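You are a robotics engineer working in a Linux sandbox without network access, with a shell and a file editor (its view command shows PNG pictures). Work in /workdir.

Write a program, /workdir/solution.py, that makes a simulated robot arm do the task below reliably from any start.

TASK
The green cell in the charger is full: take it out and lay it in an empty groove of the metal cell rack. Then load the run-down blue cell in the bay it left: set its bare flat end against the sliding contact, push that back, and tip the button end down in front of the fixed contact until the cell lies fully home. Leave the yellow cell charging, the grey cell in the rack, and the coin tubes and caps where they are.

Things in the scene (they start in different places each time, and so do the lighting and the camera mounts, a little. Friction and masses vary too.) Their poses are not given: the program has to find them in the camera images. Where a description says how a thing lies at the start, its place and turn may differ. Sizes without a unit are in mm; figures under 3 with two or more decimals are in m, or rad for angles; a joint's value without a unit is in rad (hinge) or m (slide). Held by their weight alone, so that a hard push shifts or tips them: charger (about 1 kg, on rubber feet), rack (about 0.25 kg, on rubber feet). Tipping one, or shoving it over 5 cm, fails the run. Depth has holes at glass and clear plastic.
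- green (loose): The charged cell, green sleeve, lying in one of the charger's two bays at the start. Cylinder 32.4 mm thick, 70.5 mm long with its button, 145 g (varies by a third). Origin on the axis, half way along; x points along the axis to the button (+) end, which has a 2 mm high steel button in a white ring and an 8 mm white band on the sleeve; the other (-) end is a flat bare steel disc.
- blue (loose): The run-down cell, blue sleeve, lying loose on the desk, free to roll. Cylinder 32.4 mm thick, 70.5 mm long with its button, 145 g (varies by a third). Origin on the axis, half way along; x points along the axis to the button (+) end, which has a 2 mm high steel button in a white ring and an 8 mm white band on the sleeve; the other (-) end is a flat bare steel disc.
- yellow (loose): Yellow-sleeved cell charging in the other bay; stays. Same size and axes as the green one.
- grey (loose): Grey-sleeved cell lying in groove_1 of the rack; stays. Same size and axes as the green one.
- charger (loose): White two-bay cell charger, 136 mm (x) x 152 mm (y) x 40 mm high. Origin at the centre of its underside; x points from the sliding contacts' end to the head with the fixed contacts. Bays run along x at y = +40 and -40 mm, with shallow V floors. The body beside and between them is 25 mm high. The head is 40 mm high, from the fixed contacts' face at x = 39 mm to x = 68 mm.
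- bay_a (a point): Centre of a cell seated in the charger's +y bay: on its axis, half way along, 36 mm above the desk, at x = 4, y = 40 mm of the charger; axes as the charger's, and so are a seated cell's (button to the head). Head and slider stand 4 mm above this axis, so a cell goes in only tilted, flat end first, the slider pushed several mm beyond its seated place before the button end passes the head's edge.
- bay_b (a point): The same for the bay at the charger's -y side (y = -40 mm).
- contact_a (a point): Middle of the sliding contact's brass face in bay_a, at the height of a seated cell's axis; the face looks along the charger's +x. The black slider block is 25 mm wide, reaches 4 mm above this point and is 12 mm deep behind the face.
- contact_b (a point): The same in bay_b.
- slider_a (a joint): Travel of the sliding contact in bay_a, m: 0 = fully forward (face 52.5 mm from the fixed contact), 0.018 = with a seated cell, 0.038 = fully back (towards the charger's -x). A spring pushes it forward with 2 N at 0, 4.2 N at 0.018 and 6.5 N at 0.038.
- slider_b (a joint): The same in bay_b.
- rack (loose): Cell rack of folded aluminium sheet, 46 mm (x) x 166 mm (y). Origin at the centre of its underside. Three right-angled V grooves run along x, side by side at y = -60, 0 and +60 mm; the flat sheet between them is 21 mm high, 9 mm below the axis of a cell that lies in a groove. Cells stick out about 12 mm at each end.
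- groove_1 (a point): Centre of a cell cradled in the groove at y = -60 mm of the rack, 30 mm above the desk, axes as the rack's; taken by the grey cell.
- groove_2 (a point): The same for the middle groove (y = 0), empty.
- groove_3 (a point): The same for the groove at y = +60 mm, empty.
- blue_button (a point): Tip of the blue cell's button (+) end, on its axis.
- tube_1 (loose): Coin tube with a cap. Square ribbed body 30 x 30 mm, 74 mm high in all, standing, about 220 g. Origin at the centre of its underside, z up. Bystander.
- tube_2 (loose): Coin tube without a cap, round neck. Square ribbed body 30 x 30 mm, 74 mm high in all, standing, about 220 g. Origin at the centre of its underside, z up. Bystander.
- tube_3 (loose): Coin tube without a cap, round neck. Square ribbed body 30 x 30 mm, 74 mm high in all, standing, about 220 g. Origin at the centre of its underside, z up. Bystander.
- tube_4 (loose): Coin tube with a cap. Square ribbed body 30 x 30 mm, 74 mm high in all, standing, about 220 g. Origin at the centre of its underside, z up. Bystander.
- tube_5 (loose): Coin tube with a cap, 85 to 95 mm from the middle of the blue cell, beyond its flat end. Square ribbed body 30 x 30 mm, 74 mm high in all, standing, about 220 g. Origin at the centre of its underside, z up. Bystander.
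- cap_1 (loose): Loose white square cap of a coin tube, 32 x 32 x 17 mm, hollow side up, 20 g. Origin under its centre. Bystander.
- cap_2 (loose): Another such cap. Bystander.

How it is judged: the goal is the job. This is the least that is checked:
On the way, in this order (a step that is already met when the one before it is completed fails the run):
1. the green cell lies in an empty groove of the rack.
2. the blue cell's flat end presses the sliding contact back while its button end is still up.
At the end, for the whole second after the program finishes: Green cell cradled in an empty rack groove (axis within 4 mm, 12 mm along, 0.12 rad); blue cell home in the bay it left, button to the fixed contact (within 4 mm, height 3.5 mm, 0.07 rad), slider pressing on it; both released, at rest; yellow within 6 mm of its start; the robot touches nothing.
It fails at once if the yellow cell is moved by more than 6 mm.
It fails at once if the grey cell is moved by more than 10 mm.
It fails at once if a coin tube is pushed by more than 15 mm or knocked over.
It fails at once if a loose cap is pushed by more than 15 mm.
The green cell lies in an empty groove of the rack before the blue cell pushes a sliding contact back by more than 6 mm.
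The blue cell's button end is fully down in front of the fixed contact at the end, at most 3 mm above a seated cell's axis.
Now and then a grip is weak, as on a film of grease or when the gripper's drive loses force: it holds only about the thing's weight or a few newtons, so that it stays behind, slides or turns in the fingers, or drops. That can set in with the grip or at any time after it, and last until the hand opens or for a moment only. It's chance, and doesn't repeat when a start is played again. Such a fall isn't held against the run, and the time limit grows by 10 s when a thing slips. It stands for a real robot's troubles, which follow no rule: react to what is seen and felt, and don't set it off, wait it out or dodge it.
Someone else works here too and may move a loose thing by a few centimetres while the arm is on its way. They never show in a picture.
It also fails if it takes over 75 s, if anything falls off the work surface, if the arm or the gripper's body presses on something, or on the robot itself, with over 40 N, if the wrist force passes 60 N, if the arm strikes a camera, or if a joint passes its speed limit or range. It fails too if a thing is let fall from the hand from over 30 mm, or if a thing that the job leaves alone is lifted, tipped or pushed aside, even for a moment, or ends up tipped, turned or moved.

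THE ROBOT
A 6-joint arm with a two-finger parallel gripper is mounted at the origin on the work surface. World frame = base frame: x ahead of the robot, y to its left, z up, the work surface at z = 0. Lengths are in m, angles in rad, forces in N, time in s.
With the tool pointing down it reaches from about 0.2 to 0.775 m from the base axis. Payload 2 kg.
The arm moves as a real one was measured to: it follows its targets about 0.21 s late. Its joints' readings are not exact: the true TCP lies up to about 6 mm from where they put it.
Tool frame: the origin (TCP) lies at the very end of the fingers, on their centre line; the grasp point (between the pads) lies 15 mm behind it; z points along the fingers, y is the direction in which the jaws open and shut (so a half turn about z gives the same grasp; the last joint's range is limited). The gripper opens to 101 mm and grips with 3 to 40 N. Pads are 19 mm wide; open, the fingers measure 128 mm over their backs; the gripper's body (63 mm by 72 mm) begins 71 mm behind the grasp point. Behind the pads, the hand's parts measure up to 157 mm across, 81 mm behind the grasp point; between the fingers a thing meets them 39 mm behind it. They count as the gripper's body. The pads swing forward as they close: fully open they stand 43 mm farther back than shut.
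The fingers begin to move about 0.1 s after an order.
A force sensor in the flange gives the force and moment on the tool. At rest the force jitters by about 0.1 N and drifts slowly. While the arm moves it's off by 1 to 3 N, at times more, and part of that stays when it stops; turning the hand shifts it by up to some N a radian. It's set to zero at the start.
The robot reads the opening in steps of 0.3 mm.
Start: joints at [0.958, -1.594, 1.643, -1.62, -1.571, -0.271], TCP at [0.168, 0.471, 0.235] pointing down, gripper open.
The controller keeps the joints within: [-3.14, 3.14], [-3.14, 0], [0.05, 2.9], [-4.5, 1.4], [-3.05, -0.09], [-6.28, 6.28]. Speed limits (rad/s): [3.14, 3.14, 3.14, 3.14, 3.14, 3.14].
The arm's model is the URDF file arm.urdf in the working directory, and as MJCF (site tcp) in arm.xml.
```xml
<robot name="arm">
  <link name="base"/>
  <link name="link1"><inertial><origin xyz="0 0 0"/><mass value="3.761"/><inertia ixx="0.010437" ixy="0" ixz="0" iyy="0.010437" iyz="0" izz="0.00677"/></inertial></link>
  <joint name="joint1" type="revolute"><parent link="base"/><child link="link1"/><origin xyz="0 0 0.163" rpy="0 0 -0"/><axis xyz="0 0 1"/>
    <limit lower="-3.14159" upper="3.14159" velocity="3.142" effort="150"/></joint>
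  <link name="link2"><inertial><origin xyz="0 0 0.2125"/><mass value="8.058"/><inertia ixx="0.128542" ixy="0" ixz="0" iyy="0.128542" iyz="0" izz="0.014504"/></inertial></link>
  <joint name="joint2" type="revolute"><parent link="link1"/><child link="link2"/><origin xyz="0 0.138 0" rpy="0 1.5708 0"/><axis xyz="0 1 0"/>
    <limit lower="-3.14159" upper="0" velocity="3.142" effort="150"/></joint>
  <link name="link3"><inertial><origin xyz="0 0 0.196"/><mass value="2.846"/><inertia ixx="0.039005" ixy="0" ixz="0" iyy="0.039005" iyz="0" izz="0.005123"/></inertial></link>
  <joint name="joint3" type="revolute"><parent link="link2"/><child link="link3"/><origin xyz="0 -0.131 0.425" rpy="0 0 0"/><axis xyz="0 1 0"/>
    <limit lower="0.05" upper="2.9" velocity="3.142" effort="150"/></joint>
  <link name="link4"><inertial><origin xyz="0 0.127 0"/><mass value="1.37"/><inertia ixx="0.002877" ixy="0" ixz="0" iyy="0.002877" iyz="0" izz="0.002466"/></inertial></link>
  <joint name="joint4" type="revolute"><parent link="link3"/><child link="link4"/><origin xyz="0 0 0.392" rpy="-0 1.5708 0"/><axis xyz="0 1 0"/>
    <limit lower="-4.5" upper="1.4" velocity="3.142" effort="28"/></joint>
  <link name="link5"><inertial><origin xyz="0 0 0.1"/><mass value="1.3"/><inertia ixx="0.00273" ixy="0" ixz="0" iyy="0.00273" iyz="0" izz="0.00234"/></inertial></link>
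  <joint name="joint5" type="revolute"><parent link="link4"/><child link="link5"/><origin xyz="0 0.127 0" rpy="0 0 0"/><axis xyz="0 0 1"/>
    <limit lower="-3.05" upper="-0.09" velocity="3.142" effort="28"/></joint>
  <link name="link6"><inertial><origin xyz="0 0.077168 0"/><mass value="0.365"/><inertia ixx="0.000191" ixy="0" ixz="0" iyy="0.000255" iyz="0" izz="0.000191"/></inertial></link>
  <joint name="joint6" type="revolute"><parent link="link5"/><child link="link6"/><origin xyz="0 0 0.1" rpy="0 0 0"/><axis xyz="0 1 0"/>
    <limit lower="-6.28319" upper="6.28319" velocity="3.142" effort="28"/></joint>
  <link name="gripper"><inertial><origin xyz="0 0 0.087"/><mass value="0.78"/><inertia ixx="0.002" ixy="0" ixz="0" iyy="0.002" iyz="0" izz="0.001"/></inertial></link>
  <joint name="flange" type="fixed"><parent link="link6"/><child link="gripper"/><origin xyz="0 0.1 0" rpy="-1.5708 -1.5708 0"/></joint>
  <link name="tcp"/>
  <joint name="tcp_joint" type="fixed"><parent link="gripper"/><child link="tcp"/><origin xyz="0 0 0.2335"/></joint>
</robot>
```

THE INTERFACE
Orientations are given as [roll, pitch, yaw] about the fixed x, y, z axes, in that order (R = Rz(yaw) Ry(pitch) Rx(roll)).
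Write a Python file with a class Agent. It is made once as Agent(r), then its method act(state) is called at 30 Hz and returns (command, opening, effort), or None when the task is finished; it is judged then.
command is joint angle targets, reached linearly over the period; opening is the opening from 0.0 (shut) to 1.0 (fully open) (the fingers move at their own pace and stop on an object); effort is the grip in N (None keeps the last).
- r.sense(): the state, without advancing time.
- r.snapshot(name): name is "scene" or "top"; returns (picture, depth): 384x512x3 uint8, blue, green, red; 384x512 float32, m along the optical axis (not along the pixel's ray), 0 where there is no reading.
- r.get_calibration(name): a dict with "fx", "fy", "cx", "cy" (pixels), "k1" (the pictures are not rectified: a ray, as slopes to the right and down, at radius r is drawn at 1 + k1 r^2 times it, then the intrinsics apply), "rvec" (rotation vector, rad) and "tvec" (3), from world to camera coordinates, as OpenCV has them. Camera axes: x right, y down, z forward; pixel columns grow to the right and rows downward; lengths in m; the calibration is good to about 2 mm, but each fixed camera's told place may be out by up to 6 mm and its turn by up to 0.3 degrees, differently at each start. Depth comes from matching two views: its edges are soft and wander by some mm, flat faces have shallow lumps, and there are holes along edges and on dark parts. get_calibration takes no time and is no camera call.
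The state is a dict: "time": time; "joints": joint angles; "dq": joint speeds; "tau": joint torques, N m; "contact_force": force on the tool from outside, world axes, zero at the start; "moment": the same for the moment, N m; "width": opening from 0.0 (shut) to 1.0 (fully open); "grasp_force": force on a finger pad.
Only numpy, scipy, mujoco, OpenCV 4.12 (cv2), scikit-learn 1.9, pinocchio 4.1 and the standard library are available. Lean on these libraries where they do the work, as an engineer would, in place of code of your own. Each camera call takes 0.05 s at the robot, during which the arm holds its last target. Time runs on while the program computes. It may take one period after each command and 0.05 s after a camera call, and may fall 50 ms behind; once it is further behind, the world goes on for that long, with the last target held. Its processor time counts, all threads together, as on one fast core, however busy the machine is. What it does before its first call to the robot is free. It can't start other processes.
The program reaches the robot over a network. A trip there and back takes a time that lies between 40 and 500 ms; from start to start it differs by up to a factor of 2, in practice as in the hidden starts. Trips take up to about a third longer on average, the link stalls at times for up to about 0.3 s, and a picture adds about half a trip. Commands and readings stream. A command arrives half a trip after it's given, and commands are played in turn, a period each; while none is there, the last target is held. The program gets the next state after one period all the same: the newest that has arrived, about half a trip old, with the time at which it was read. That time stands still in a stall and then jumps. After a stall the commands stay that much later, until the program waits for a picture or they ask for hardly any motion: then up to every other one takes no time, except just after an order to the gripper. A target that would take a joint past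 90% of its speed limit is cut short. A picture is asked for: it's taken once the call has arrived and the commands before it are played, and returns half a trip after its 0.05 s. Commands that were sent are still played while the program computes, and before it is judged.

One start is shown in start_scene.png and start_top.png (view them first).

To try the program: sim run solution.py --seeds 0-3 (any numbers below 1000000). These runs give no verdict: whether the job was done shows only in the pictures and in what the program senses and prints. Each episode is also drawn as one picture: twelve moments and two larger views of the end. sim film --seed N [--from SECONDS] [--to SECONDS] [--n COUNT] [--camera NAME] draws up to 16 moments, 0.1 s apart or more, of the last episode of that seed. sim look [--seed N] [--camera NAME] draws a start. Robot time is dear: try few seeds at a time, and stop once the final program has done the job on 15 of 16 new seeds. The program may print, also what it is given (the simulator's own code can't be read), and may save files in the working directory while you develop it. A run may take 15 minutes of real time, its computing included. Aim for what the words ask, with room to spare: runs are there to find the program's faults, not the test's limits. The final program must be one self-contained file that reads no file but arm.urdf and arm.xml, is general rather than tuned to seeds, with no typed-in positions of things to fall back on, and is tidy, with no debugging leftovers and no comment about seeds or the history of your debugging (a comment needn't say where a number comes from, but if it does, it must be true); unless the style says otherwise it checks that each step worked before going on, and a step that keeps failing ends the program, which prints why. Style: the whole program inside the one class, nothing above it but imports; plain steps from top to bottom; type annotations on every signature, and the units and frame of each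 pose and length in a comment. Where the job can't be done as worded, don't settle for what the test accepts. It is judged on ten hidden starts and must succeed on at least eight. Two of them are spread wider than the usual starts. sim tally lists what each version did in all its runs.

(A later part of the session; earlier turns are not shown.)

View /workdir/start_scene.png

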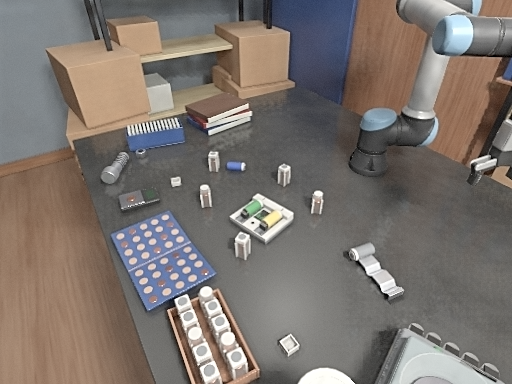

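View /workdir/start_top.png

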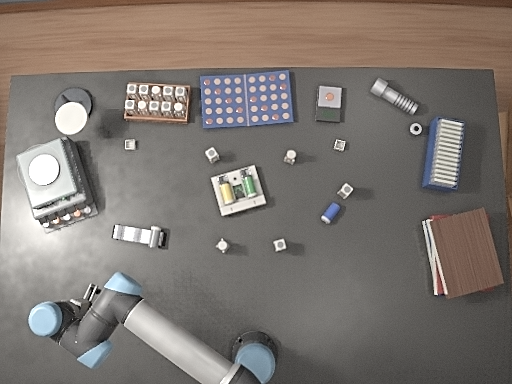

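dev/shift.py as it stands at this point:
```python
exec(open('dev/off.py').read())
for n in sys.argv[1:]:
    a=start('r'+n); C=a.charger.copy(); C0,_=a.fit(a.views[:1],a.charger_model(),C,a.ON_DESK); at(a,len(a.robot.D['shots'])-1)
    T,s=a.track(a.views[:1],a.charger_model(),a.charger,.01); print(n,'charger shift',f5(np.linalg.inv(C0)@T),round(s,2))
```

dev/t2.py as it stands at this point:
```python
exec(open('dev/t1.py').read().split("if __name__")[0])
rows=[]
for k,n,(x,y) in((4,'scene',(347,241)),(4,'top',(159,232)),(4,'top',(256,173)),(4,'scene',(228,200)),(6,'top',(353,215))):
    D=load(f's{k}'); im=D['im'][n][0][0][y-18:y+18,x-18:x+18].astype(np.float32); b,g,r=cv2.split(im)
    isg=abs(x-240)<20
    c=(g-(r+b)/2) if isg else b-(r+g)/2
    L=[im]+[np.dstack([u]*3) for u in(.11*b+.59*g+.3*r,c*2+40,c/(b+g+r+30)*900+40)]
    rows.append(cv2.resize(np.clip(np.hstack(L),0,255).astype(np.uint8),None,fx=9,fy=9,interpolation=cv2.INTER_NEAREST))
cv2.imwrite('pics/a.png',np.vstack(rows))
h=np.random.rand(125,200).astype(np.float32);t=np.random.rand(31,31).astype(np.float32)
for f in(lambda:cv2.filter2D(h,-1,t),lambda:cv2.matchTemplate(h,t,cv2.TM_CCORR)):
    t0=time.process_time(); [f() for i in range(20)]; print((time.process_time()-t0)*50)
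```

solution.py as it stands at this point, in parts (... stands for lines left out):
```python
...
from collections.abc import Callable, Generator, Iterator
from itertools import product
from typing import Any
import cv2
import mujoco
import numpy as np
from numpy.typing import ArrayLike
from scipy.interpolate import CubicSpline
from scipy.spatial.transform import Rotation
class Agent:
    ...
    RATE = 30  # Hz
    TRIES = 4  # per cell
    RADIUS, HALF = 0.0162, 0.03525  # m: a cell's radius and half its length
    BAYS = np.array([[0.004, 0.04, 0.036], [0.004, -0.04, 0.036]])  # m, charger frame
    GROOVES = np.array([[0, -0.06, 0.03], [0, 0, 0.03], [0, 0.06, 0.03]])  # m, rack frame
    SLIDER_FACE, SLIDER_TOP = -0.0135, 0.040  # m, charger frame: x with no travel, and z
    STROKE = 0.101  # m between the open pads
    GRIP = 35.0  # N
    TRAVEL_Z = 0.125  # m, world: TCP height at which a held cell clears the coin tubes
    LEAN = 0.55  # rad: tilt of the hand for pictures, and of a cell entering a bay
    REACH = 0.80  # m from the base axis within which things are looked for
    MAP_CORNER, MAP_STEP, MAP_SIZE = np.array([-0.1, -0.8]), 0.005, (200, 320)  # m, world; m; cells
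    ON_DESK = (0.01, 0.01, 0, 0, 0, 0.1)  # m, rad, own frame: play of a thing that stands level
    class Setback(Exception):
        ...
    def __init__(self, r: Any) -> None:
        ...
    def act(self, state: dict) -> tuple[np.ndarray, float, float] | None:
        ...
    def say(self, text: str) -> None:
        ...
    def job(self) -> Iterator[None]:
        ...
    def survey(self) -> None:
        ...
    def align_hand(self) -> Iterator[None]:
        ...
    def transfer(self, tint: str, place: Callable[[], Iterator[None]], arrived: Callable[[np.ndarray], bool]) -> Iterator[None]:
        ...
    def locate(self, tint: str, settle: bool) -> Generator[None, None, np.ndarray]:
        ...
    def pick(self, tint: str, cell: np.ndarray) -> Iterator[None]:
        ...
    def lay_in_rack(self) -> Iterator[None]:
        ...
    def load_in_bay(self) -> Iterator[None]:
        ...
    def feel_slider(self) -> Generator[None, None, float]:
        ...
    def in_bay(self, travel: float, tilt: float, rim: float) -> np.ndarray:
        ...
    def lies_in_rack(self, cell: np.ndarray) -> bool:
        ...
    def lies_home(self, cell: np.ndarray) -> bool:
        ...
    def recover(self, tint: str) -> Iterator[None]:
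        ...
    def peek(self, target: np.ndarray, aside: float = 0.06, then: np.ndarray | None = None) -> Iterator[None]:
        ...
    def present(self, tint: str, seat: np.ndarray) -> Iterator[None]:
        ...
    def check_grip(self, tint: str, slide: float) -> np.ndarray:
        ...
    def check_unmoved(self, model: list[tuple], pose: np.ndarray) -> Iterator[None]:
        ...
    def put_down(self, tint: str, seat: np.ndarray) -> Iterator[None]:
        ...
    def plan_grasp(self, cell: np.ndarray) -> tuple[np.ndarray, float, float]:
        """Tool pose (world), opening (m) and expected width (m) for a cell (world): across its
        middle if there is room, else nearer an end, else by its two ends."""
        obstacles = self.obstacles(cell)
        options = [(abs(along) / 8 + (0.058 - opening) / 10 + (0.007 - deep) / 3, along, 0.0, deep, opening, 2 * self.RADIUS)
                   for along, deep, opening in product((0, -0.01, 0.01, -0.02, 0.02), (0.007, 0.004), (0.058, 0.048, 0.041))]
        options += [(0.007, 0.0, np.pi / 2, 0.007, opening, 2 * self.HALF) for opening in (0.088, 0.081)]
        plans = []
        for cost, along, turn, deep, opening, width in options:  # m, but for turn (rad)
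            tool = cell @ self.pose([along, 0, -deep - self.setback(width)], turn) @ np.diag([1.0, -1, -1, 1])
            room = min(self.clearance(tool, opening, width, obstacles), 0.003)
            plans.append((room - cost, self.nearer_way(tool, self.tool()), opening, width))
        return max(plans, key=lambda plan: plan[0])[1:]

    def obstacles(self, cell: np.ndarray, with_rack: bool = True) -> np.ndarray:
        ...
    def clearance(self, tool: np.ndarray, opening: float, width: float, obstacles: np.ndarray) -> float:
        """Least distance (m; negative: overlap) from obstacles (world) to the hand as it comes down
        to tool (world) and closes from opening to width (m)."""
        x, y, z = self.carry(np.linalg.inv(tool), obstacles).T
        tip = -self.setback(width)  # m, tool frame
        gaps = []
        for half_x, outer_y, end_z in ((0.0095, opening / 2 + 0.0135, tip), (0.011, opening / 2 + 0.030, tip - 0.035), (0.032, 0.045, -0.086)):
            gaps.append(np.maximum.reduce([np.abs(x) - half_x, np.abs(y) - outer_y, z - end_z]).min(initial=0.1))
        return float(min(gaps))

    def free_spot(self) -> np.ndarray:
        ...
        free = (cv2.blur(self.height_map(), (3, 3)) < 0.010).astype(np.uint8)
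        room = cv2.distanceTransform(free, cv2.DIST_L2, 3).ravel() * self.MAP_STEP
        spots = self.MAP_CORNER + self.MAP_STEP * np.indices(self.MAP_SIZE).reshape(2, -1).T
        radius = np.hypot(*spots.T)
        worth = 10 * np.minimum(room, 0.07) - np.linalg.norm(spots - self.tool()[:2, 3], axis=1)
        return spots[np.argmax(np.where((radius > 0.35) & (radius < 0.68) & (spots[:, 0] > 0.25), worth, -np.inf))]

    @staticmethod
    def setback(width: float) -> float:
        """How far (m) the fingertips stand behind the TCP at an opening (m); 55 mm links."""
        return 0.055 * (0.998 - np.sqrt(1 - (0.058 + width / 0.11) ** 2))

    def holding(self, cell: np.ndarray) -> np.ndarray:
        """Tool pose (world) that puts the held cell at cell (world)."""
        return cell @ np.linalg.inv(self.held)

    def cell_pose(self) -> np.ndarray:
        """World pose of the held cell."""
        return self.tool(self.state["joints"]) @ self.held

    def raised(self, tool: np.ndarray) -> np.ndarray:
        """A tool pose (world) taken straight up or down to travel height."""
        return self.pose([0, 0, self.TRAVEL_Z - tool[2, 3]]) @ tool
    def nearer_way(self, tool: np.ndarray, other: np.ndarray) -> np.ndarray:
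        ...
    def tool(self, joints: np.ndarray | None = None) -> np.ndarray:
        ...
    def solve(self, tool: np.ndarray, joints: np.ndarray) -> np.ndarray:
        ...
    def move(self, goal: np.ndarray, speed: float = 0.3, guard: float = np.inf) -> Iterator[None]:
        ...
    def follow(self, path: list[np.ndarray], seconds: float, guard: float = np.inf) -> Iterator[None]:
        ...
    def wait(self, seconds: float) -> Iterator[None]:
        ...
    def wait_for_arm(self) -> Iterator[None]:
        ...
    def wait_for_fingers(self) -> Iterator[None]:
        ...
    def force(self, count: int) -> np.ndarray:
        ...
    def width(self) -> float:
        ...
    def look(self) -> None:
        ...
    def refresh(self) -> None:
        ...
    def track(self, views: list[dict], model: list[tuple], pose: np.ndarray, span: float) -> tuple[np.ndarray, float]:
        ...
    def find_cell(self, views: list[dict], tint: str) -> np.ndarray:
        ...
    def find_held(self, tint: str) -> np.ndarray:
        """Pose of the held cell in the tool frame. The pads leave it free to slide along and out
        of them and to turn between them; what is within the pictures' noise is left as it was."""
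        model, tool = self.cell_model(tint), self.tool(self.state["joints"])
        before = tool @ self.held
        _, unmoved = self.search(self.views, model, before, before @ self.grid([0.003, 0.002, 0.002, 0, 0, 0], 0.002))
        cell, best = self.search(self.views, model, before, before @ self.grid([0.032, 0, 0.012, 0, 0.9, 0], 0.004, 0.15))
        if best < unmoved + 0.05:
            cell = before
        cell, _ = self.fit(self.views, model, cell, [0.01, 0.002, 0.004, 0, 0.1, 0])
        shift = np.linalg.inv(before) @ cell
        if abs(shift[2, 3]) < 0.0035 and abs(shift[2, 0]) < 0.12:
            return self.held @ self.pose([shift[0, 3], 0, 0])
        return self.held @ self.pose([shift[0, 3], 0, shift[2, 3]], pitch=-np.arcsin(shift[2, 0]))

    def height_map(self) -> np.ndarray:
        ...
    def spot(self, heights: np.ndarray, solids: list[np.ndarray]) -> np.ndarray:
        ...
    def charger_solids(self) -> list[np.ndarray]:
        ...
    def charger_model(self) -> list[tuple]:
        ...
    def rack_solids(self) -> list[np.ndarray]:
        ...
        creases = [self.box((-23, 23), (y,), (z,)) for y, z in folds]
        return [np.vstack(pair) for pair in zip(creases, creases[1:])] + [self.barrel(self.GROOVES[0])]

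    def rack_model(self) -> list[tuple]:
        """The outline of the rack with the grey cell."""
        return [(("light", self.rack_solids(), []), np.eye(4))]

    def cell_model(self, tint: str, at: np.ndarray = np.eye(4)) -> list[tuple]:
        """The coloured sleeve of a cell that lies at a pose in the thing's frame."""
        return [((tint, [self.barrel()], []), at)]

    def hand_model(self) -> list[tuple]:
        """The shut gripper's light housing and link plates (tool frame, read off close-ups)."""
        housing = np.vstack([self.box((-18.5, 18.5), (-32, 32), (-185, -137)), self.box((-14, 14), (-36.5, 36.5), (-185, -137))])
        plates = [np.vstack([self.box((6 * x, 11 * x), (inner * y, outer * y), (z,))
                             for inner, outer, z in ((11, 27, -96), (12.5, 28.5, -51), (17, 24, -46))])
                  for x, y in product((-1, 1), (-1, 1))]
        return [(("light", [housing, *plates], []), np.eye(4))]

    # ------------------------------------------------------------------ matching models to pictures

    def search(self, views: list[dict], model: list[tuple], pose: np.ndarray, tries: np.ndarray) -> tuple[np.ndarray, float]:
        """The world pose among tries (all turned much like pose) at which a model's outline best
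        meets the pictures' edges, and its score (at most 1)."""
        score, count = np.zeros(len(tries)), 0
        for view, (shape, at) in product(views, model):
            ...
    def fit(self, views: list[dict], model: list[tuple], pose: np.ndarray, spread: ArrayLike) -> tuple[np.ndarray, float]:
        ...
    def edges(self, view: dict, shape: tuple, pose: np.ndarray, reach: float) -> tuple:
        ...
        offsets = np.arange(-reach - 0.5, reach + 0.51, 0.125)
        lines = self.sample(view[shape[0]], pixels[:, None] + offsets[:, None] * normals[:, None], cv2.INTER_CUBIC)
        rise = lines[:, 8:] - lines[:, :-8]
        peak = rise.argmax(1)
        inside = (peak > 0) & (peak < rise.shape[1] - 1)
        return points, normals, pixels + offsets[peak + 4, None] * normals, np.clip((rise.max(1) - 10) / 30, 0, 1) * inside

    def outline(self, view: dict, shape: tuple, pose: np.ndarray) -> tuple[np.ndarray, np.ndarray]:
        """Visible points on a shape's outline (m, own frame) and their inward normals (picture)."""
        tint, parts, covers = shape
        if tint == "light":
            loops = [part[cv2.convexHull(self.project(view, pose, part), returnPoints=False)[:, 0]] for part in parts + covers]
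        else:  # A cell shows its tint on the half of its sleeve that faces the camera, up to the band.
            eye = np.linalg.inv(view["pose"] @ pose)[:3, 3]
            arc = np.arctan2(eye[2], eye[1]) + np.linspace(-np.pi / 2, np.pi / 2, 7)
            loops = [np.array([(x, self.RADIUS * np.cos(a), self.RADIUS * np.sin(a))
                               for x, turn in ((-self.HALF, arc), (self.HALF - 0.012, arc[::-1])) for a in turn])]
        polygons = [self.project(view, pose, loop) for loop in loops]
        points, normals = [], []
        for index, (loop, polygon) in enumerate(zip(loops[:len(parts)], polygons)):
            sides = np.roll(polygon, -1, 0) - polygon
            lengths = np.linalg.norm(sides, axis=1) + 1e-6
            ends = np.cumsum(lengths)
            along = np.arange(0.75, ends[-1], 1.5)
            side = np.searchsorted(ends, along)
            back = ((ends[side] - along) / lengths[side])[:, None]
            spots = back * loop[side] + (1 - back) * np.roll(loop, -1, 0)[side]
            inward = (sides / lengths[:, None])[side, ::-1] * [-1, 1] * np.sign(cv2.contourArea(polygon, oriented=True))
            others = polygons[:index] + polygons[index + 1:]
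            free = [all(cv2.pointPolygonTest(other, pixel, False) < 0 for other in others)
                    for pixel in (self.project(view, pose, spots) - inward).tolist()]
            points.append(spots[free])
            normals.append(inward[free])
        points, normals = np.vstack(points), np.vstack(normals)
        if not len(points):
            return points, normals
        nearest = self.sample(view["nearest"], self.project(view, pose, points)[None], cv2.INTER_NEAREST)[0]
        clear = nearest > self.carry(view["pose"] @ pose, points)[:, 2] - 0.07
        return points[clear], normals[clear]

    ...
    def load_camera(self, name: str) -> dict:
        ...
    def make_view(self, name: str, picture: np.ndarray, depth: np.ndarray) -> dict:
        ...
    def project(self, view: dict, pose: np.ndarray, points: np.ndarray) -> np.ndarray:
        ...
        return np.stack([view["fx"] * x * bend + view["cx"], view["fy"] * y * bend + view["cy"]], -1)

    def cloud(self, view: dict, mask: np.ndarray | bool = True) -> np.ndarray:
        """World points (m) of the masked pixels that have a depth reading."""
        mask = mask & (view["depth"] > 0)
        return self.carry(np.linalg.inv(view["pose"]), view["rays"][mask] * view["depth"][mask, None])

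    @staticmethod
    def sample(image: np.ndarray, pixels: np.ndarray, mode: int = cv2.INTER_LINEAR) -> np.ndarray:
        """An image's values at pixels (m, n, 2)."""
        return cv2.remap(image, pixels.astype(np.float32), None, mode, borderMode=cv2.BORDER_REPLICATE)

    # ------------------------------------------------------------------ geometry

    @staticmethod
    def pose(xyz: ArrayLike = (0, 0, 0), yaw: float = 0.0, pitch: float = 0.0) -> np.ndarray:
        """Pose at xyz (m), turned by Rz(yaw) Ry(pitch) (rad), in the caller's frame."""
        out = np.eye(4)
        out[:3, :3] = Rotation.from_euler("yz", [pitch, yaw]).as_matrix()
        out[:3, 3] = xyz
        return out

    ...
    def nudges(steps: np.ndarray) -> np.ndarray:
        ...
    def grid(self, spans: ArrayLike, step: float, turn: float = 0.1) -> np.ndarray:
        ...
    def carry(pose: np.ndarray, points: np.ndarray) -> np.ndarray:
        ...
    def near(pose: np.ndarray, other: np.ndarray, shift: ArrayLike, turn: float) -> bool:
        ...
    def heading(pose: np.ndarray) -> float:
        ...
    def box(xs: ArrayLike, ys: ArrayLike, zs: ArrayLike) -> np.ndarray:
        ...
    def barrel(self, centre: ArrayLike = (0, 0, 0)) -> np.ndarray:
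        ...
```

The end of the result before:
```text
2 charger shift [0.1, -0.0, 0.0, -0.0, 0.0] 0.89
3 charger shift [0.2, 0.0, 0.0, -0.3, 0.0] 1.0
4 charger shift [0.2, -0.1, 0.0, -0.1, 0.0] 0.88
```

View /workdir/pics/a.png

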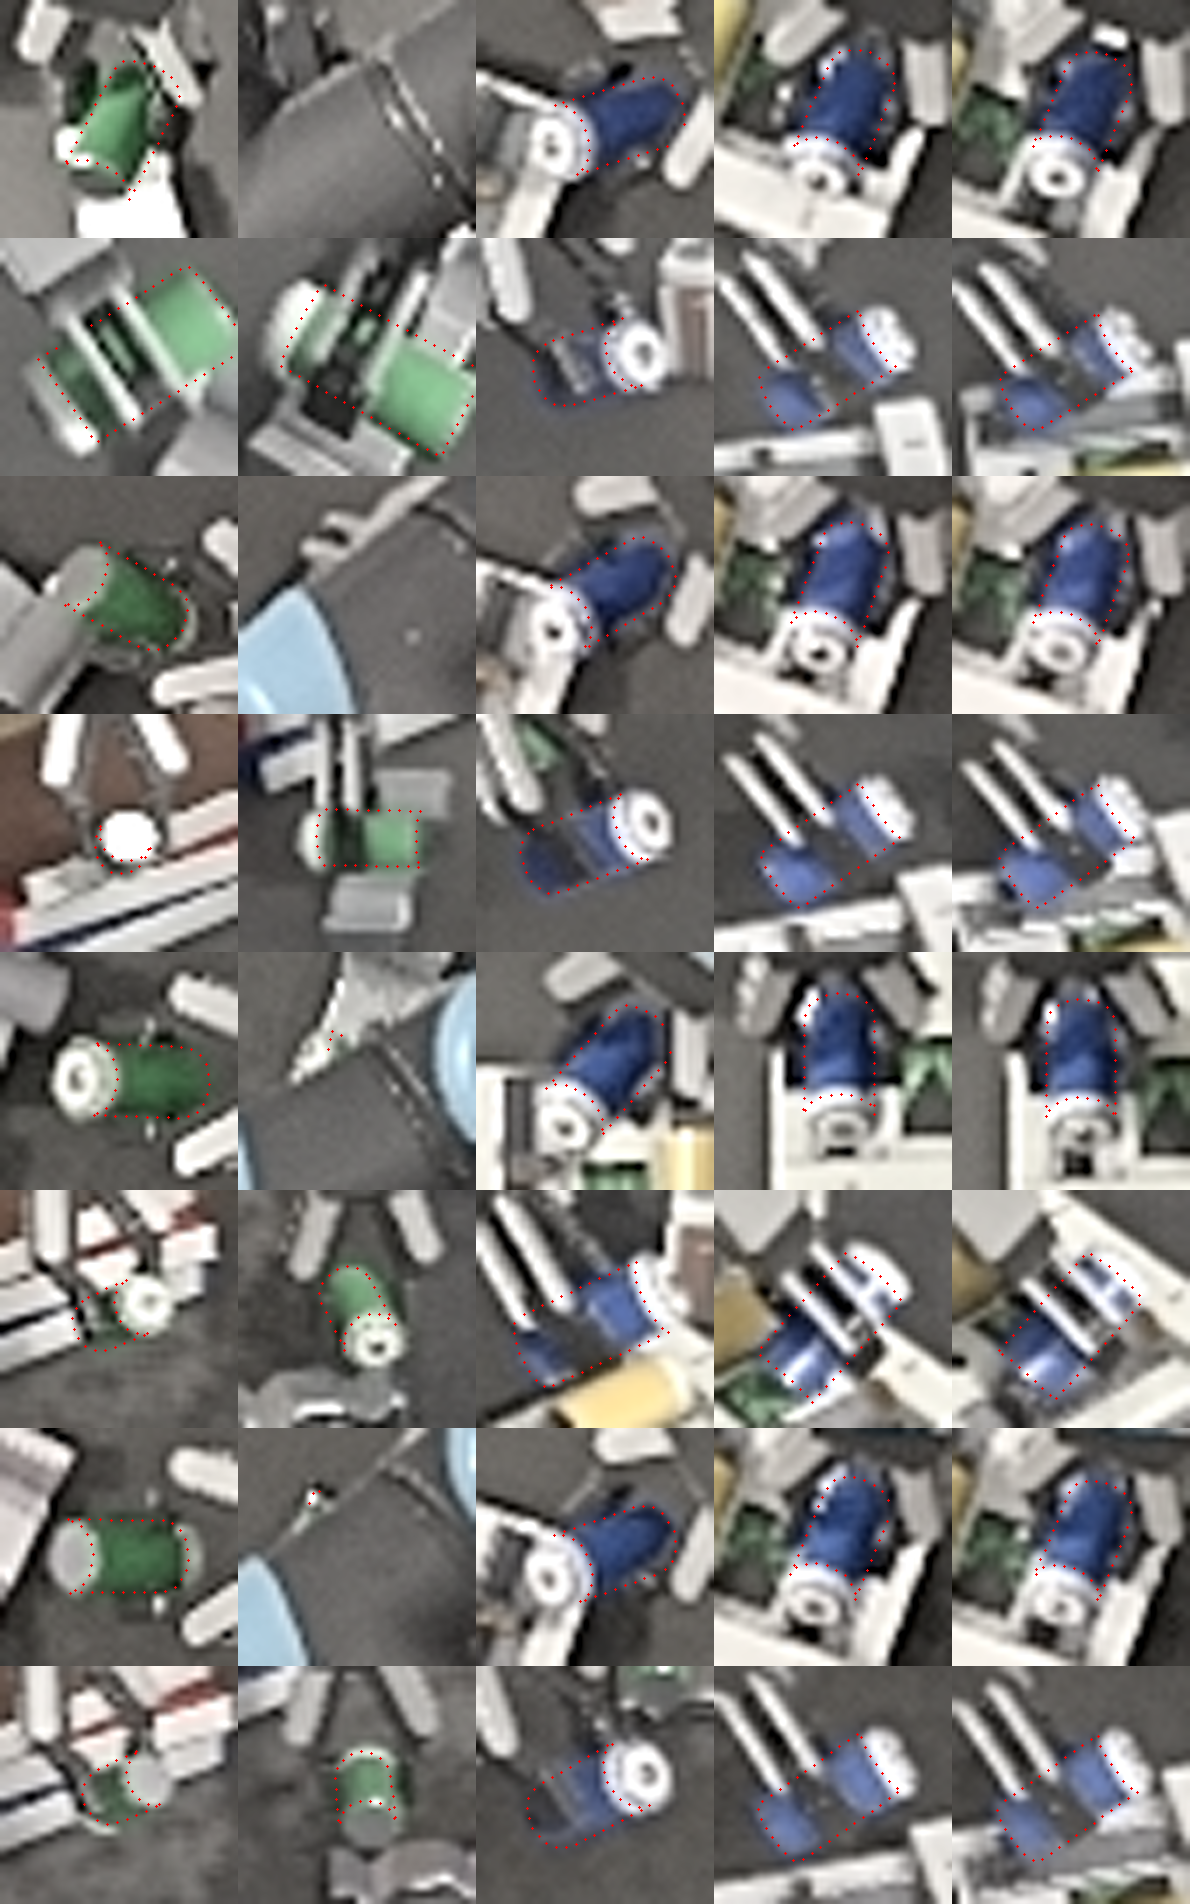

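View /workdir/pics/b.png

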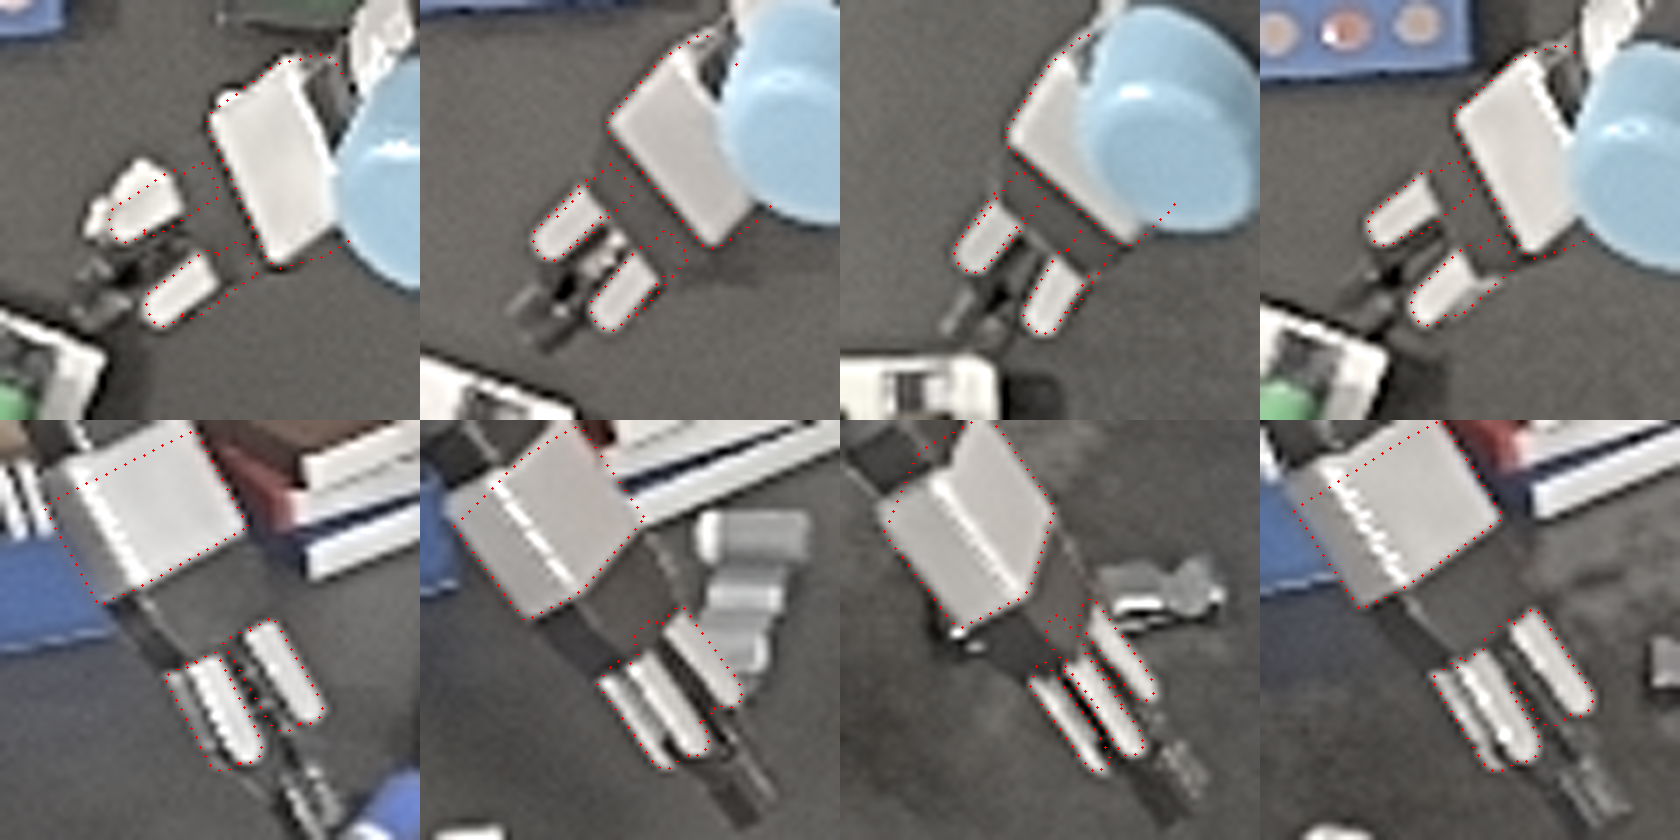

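```bash
cd /workdir; python - <<'E'
s=open('solution.py').read()
# shapes: (tint, loops function, covers)
a=s.index("    def outline(self"); b=s.index("        polygons = [self.project")
s=s[:a]+'''    def outline(self, view: dict, shape: tuple, pose: np.ndarray) -> tuple[np.ndarray, np.ndarray]:
        """Visible points on a shape's outline (m, own frame) and their inward normals (picture)."""
        _, parts, covers = shape
        eye = np.linalg.inv(view["pose"] @ pose)[:3, 3]  # m, own frame: the camera
        loops = []
        for part in parts + [cover for cover in covers if cover.mean(0) @ eye > 0 or len(parts) > 1]:
            if part.ndim == 2:
                loops.append(part[cv2.convexHull(self.project(view, pose, part), returnPoints=False)[:, 0]])
                continue
            # A stretch of a cell shows the half that faces the camera; the band, its end face too.
            near = np.arctan2(eye[2], eye[1]) + np.linspace(-np.pi / 2, np.pi / 2, 7)
            far = near + np.pi if shape[0] == "light" and eye[0] > 0 else near[::-1]
            loops.append(np.array([(x, self.RADIUS * np.cos(a), self.RADIUS * np.sin(a))
                                   for x, arc in zip(part, (near, far)) for a in arc]))
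'''+s[b:]
a=s.index("    def cell_model"); b=s.index("    def hand_model")
s=s[:a]+'''    def cell_model(self, tint: str, at: np.ndarray = np.eye(4)) -> list[tuple]:
        """The coloured sleeve of a cell that lies at a pose in the thing's frame."""
        return [((tint, [np.array([-self.HALF, self.HALF - 0.012])], []), at)]

    def held_model(self, tint: str) -> list[tuple]:
        """The held cell's sleeve and white band, behind the gripper's pads and links."""
        fingers = [self.box((-11, 11), (16 * side, 30 * side), (-40, -2)) for side in (-1, 1)]
        fingers += [np.vstack([self.box((-13, 13), (26 * side, 46 * side), (-48,)), self.box((-13, 13), (10 * side, 30 * side), (-100,))]) for side in (-1, 1)]
        covers = [self.carry(np.linalg.inv(self.held), part) for part in fingers]
        return [((tint, [np.array([-self.HALF, self.HALF - 0.011])], covers), np.eye(4)),
                (("light", [np.array([self.HALF - 0.010, self.HALF - 0.002])], covers), np.eye(4))]

'''+s[b:]
s=s.replace("model, tool = self.cell_model(tint), self.tool(","model, tool = self.held_model(tint), self.tool(")
open('solution.py','w').write(s)
E
cat > dev/t8.py <<'E'
exec(open('dev/off.py').read())
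rows=[]
for n in sys.argv[1:]:
    a=start('r'+n); row=[]
    for k,sh in enumerate(a.robot.D['shots']):
        if sh['held'] is None: continue
        at(a,k); t='green' if k<5 else 'blue'; h=a.held; 
        h0=np.diag([np.sign(h[0,0]),-np.sign(h[0,0]),-1,1.]); h0[2,3]=-.0104; a.held=h0
        T=a.tool(a.state['joints'])@h0; m=a.held_model(t); o=[]
        for mm in(m[:1],m):
            F,s=a.fit(a.views,mm,T,[.01,.003,.004,0,.15,0]); o+=[f5(np.linalg.inv(T)@F),round(s,2)]
        _,u=a.search(a.views,m,T,T@a.grid([.003,.002,.002,0,0,0],.002)); B,b=a.search(a.views,m,T,T@a.grid([0.032, 0, 0.012, 0, 0.9, 0], 0.004, 0.15))
        print(n,k,*o,f'{u:.2f} {b:.2f}',f5(np.linalg.inv(T)@B))
        row.append(np.vstack([draw(a,v,m,F,17,7) for v in a.views]))
    rows.append(np.hstack((row+[row[0]*0]*5)[:5]))
cv2.imwrite('pics/a.png',np.vstack(rows))
E
python dev/t8.py 0 2 3 4
```

```text
0 3 [0.3, 0.2, 0.5, 0.0, -2.2] 0.52 [-2.3, -0.4, -0.6, 0.0, -0.5] 0.57 0.59 0.56 [0.0, -0.0, 0.0, 0.0, -0.0]
0 4 [2.6, 0.5, -1.1, 0.0, 1.9] 0.53 [-1.4, 0.9, -1.8, 0.0, 0.1] 0.63 0.61 0.59 [0.0, 0.0, -4.0, 0.0, 0.0]
0 8 [5.2, 1.6, -1.4, 0.0, 6.7] 0.28 [0.9, 1.5, -4.9, 0.0, 3.2] 0.64 0.64 0.64 [0.0, 0.0, -8.0, -0.0, 8.6]
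0 11 [1.0, 0.9, -1.1, -0.0, 7.8] 0.24 [-4.5, 0.2, -4.6, -0.0, 4.8] 0.52 0.59 0.60 [-4.0, 0.0, -4.0, 0.0, -0.0]
0 12 [-1.2, -0.2, -2.4, -0.0, 5.0] 0.72 [-2.2, -1.5, -3.3, 0.0, 6.4] 0.73 0.61 0.58 [-4.0, 0.0, -4.0, -0.0, 8.6]
0 13 [-0.4, 0.1, -0.4, -0.0, 2.4] 0.69 [-2.4, -1.3, -2.0, 0.0, 4.0] 0.72 0.66 0.62 [-4.0, 0.0, 0.0, 0.0, -0.0]
2 3 [-4.9, -0.7, -1.2, -0.0, -3.1] 0.21 [-3.9, -1.0, -0.9, 0.0, -1.8] 0.48 0.24 0.29 [8.0, -0.0, -12.0, -0.0, 0.0]
2 4 [-4.0, 0.2, -0.9, 0.0, 2.4] 0.4 [-5.9, 0.4, -1.6, 0.0, -0.3] 0.65 0.59 0.60 [-8.0, -0.0, 0.0, 0.0, -0.0]
2 8 [-0.2, -0.1, -1.1, -0.0, 4.7] 0.55 [-3.3, 1.0, -2.8, -0.0, 4.0] 0.73 0.68 0.67 [-4.0, 0.0, -4.0, -0.0, 0.0]
2 9 [-0.8, -0.5, 0.0, -0.0, 2.3] 0.75 [-1.4, -2.1, -0.2, -0.0, 2.7] 0.79 0.74 0.69 [-4.0, 0.0, 0.0, -0.0, -0.0]
2 10 [-0.2, 0.3, -0.9, -0.0, 2.8] 0.7 [-1.0, -1.0, -0.9, 0.0, 5.1] 0.77 0.72 0.67 [0.0, 0.0, 0.0, -0.0, 8.6]
3 3 [-0.1, 0.3, -0.1, 0.0, 3.8] 0.25 [-1.7, 0.1, -1.7, 0.0, 3.9] 0.58 0.60 0.59 [0.0, -0.0, -4.0, -0.0, 8.6]
3 4 [1.2, 0.9, 0.4, -0.0, -1.1] 0.36 [-0.4, 1.1, 0.3, -0.0, -0.1] 0.74 0.68 0.68 [8.0, 0.0, 4.0, -0.0, 0.0]
3 8 [3.5, 1.1, -0.6, -0.0, 7.0] 0.74 [3.0, 0.0, -0.5, 0.0, 6.6] 0.73 0.69 0.68 [4.0, 0.0, 0.0, -0.0, 8.6]
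3 9 [5.2, 2.4, 0.9, 0.0, 3.5] 0.67 [3.0, 0.6, 0.8, 0.0, 1.4] 0.62 0.62 0.59 [4.0, 0.0, -0.0, 0.0, 8.6]
3 10 [5.4, 2.3, -0.4, -0.0, 5.1] 0.77 [2.6, 1.0, -0.7, -0.0, 3.4] 0.68 0.51 0.49 [8.0, 0.0, 4.0, -0.0, 8.6]
4 3 [-12.2, -0.3, -1.5, 0.0, -3.0] 0.36 [-11.3, -0.7, -1.4, 0.0, -3.1] 0.54 0.21 0.38 [-8.0, 0.0, -4.0, 0.0, -0.0]
4 4 [-3.8, -0.1, -1.2, 0.0, -1.1] 0.28 [-5.4, -0.9, -1.6, 0.0, -0.7] 0.56 0.30 0.33 [-8.0, 0.0, -4.0, 0.0, 8.6]
4 8 [5.8, -0.1, -3.2, 0.0, 7.1] 0.52 [2.8, -0.3, -5.0, 0.0, 5.7] 0.7 0.67 0.68 [4.0, 0.0, -4.0, -0.0, 8.6]
4 9 [4.4, 0.1, -2.1, -0.0, 4.9] 0.81 [3.9, -1.8, -1.8, -0.0, 3.8] 0.82 0.77 0.72 [4.0, 0.0, -4.0, -0.0, 8.6]
4 10 [4.7, 0.9, -2.1, 0.0, 5.3] 0.65 [4.5, -1.7, -1.9, -0.0, 5.0] 0.82 0.75 0.70 [4.0, 0.0, 0.0, 0.0, -0.0]
```

```bash
cd /workdir; python - <<'E'
s=open('solution.py').read()
a=s.index("    def hand_model"); b=s.index("    # ------------------------------------------------------------------ matching")
s=s[:a]+'''    def hand_model(self) -> list[tuple]:
        """The gripper's light housing and link plates as they stand now (tool frame)."""
        housing = np.vstack([self.box((-18.5, 18.5), (-32, 32), (-189, -137)), self.box((-14, 14), (-36.5, 36.5), (-189, -137))])
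        plate = np.vstack([self.box((-2.5, 2.5), (-8, 8), (13, 58)), self.box((-2.5, 2.5), (-3.5, 3.5), (63,))])  # from its pivot
        plate = Rotation.from_euler("x", -self.swing(self.width())).apply(plate) + [0.0085, 0.0173, -0.109]
        return [(("light", [housing] + [plate * [x, y, 1] for x, y in product((-1, 1), (-1, 1))], []), np.eye(4))]

'''+s[b:]
a=s.index("    @staticmethod\n    def setback"); b=s.index("    def holding")
s=s[:a]+'''    @staticmethod
    def swing(width: float) -> float:
        """Angle (rad) of the gripper's 55 mm links from the tool's z axis at an opening (m)."""
        return float(np.arcsin(0.058 + width / 0.11))

    def shortfall(self, width: float) -> float:
        """How far (m) the fingertips stand behind the TCP at an opening (m)."""
        return 0.055 * (np.cos(self.swing(0)) - np.cos(self.swing(width)))

'''+s[b:]
s=s.replace("self.setback(","self.shortfall(")
open('solution.py','w').write(s)
E
cat > dev/t9.py <<'E'
exec(open('dev/off.py').read())
rows=[]
for n in sys.argv[1:]:
    a=start('r'+n); row=[]
    for k,sh in enumerate(a.robot.D['shots']):
        if k==0: continue
        at(a,k); a.offset=a.robot.D['shots'][2]['offset']; T=a.tool(a.state['joints']); m=a.hand_model()
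        F,s=a.fit(a.views,m,T,[.004]*3+[0]*3);F,s=a.fit(a.views,m,F,[.004]*3+[0]*3)
        print(n,k,'lean' if T[2,2]>-.9 else 'vert',T[:2,3]*1e3,(F-T)[:3,3]*1e3,[round(a.fit([v],m,F,[0]*6)[1],2) for v in a.views],round(a.width()*1e3))
        if T[2,2]>-.9: row.append(np.vstack([draw(a,v,[(s,a.pose([0,0,.1])) for s,_ in m],F@a.pose([0,0,-.1]),30,4) for v in a.views]))
    rows.append(np.hstack(row[1:8]))
cv2.imwrite('pics/a.png',np.vstack(rows))
E
python dev/t9.py 0 2 3 4
```

View /workdir/pics/a.png

```text
0 1 lean [ 629.  -144.1] [-0.1  0.1 -0.2] [0.59, 0.72] 0
0 2 vert [573.9 -96.1] [-1.2 -0.8  0.3] [0.69, 0.77] 58
0 3 lean [466.2 421.8] [ 4.7 -0.7  2.7] [0.69, 0.76] 31
0 4 vert [465.3 456.9] [ 3.  -1.2  0.8] [0.44, 0.71] 31
0 5 lean [515.5 423.3] [ 3.7 -1.   2.1] [0.67, 0.74] 43
0 6 lean [ 535.4 -331.4] [-2.1  2.3  3.8] [0.72, 0.75] 43
0 7 vert [ 536.6 -270.5] [-1.3  0.9 -0.2] [0.0, 0.64] 58
0 8 lean [ 536.5 -270.5] [-2.2  1.1  3.2] [0.73, 0.62] 31
0 9 lean [ 543.2 -329.9] [-2.8  1.9  4.2] [0.68, 0.73] 43
0 10 vert [ 542.  -272.5] [-0.   3.3  0.9] [0.28, 0.68] 58
0 11 lean [ 597.  -151.5] [-0.4 -0.  -0.8] [0.79, 0.77] 31
0 12 lean [553.2 -87.6] [0.9 0.8 2. ] [0.68, 0.8] 31
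0 13 lean [583.1 -99.7] [0.5 0.1 1.8] [0.7, 0.77] 31
0 14 lean [ 598.6 -152.8] [-0.4  0.1 -1.1] [0.71, 0.74] 43
2 1 lean [603.  -85.9] [-0.2  0.1 -0.5] [0.74, 0.77] 0
2 2 vert [524.5 -51.7] [-1.1  0.   0.7] [0.68, 0.75] 58
2 3 lean [ 409.9 -487.6] [-2.9 -0.2  1.7] [0.7, 0.96] 31
2 4 vert [ 472.  -387.2] [-2.  -0.3 -0.8] [0.92, 0.79] 31
2 5 lean [ 454.5 -442.8] [-2.9  0.3  1.4] [0.68, 0.96] 43
2 6 lean [582.1 324.5] [ 2.8 -1.4  1.8] [0.63, 0.68] 43
2 7 vert [538.3 365.5] [ 3.  -2.2  1.4] [0.48, 0.7] 58
2 8 lean [ 559.5 -100.5] [-0.4 -0.4 -0.8] [0.7, 0.79] 31
2 9 lean [520.6 -50.3] [0.4 0.4 1. ] [0.71, 0.8] 31
2 10 lean [528.6 -53. ] [0.2 0.4 1.1] [0.7, 0.78] 31
2 11 lean [ 558.6 -100.2] [-0.4 -0.1 -0.8] [0.77, 0.77] 43
3 1 lean [529.9   4.2] [-0.  -0.1 -0. ] [0.78, 0.83] 0
3 2 vert [456.4 107.1] [-2.4 -3.4 -3.6] [0.56, 0.7] 58
3 3 lean [ 383.6 -383. ] [-0.6  0.8  2.6] [0.67, 0.74] 31
3 4 vert [ 325.8 -303. ] [ 0.1  3.3 -0.9] [0.16, 0.68] 31
3 5 lean [ 324.6 -363. ] [-0.3  0.9  1.4] [0.75, 0.73] 43
3 6 lean [535.1 316. ] [ 1.4 -1.8 -1.2] [0.72, 0.75] 43
3 7 vert [480.3 341. ] [ 2.3 -1.5  0.3] [0.32, 0.82] 58
3 8 lean [505.2  72.3] [-0.2 -0.1 -0.2] [0.8, 0.73] 31
3 9 lean [455.2 107.1] [ 0.2 -1.4  0.7] [0.62, 0.67] 31
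3 10 lean [466.1 107.8] [-0.1 -1.   0.4] [0.63, 0.7] 31
3 11 lean [505.   72.5] [-0.2 -0.1 -0.1] [0.78, 0.73] 43
4 1 lean [631.9 -80.3] [-0.  -0.2 -0.2] [0.72, 0.8] 0
4 2 vert [578.  -39.5] [-2.9 -4.4 -0.5] [0.64, 0.72] 58
4 3 lean [ 398.5 -366.3] [-1.1  4.5  6.4] [0.68, 0.66] 31
4 4 vert [ 443.4 -343.2] [-1.6  2.7 -5.4] [0.04, 0.69] 31
4 5 lean [ 451.  -394.1] [-2.   4.7  7.2] [0.7, 0.72] 43
4 6 lean [447.1 301.3] [ 2.7 -1.5  1.6] [0.69, 0.75] 43
4 7 vert [387.9 311.6] [ 1.4 -2.1 -0. ] [0.28, 0.6] 58
4 8 lean [607. -92.] [-0.3 -0.1 -0.1] [0.73, 0.75] 31
4 9 vert [581.  -40.6] [ 0.3 -0.5  0.9] [0.69, 0.85] 31
4 10 vert [589.9 -43.6] [0. 0. 1.] [0.71, 0.82] 31
4 11 lean [607.3 -92.4] [-0.3 -0.1  0. ] [0.77, 0.75] 43
Traceback (most recent call last):
  File "/workdir/dev/t9.py", line 12, in <module>
    cv2.imwrite('pics/a.png',np.vstack(rows))
                             ~~~~~~~~~^^^^^^
ValueError: all the input array dimensions except for the concatenation axis must match exactly, but along dimension 1, the array at index 0 has size 1680 and the array at index 3 has size 1200
```

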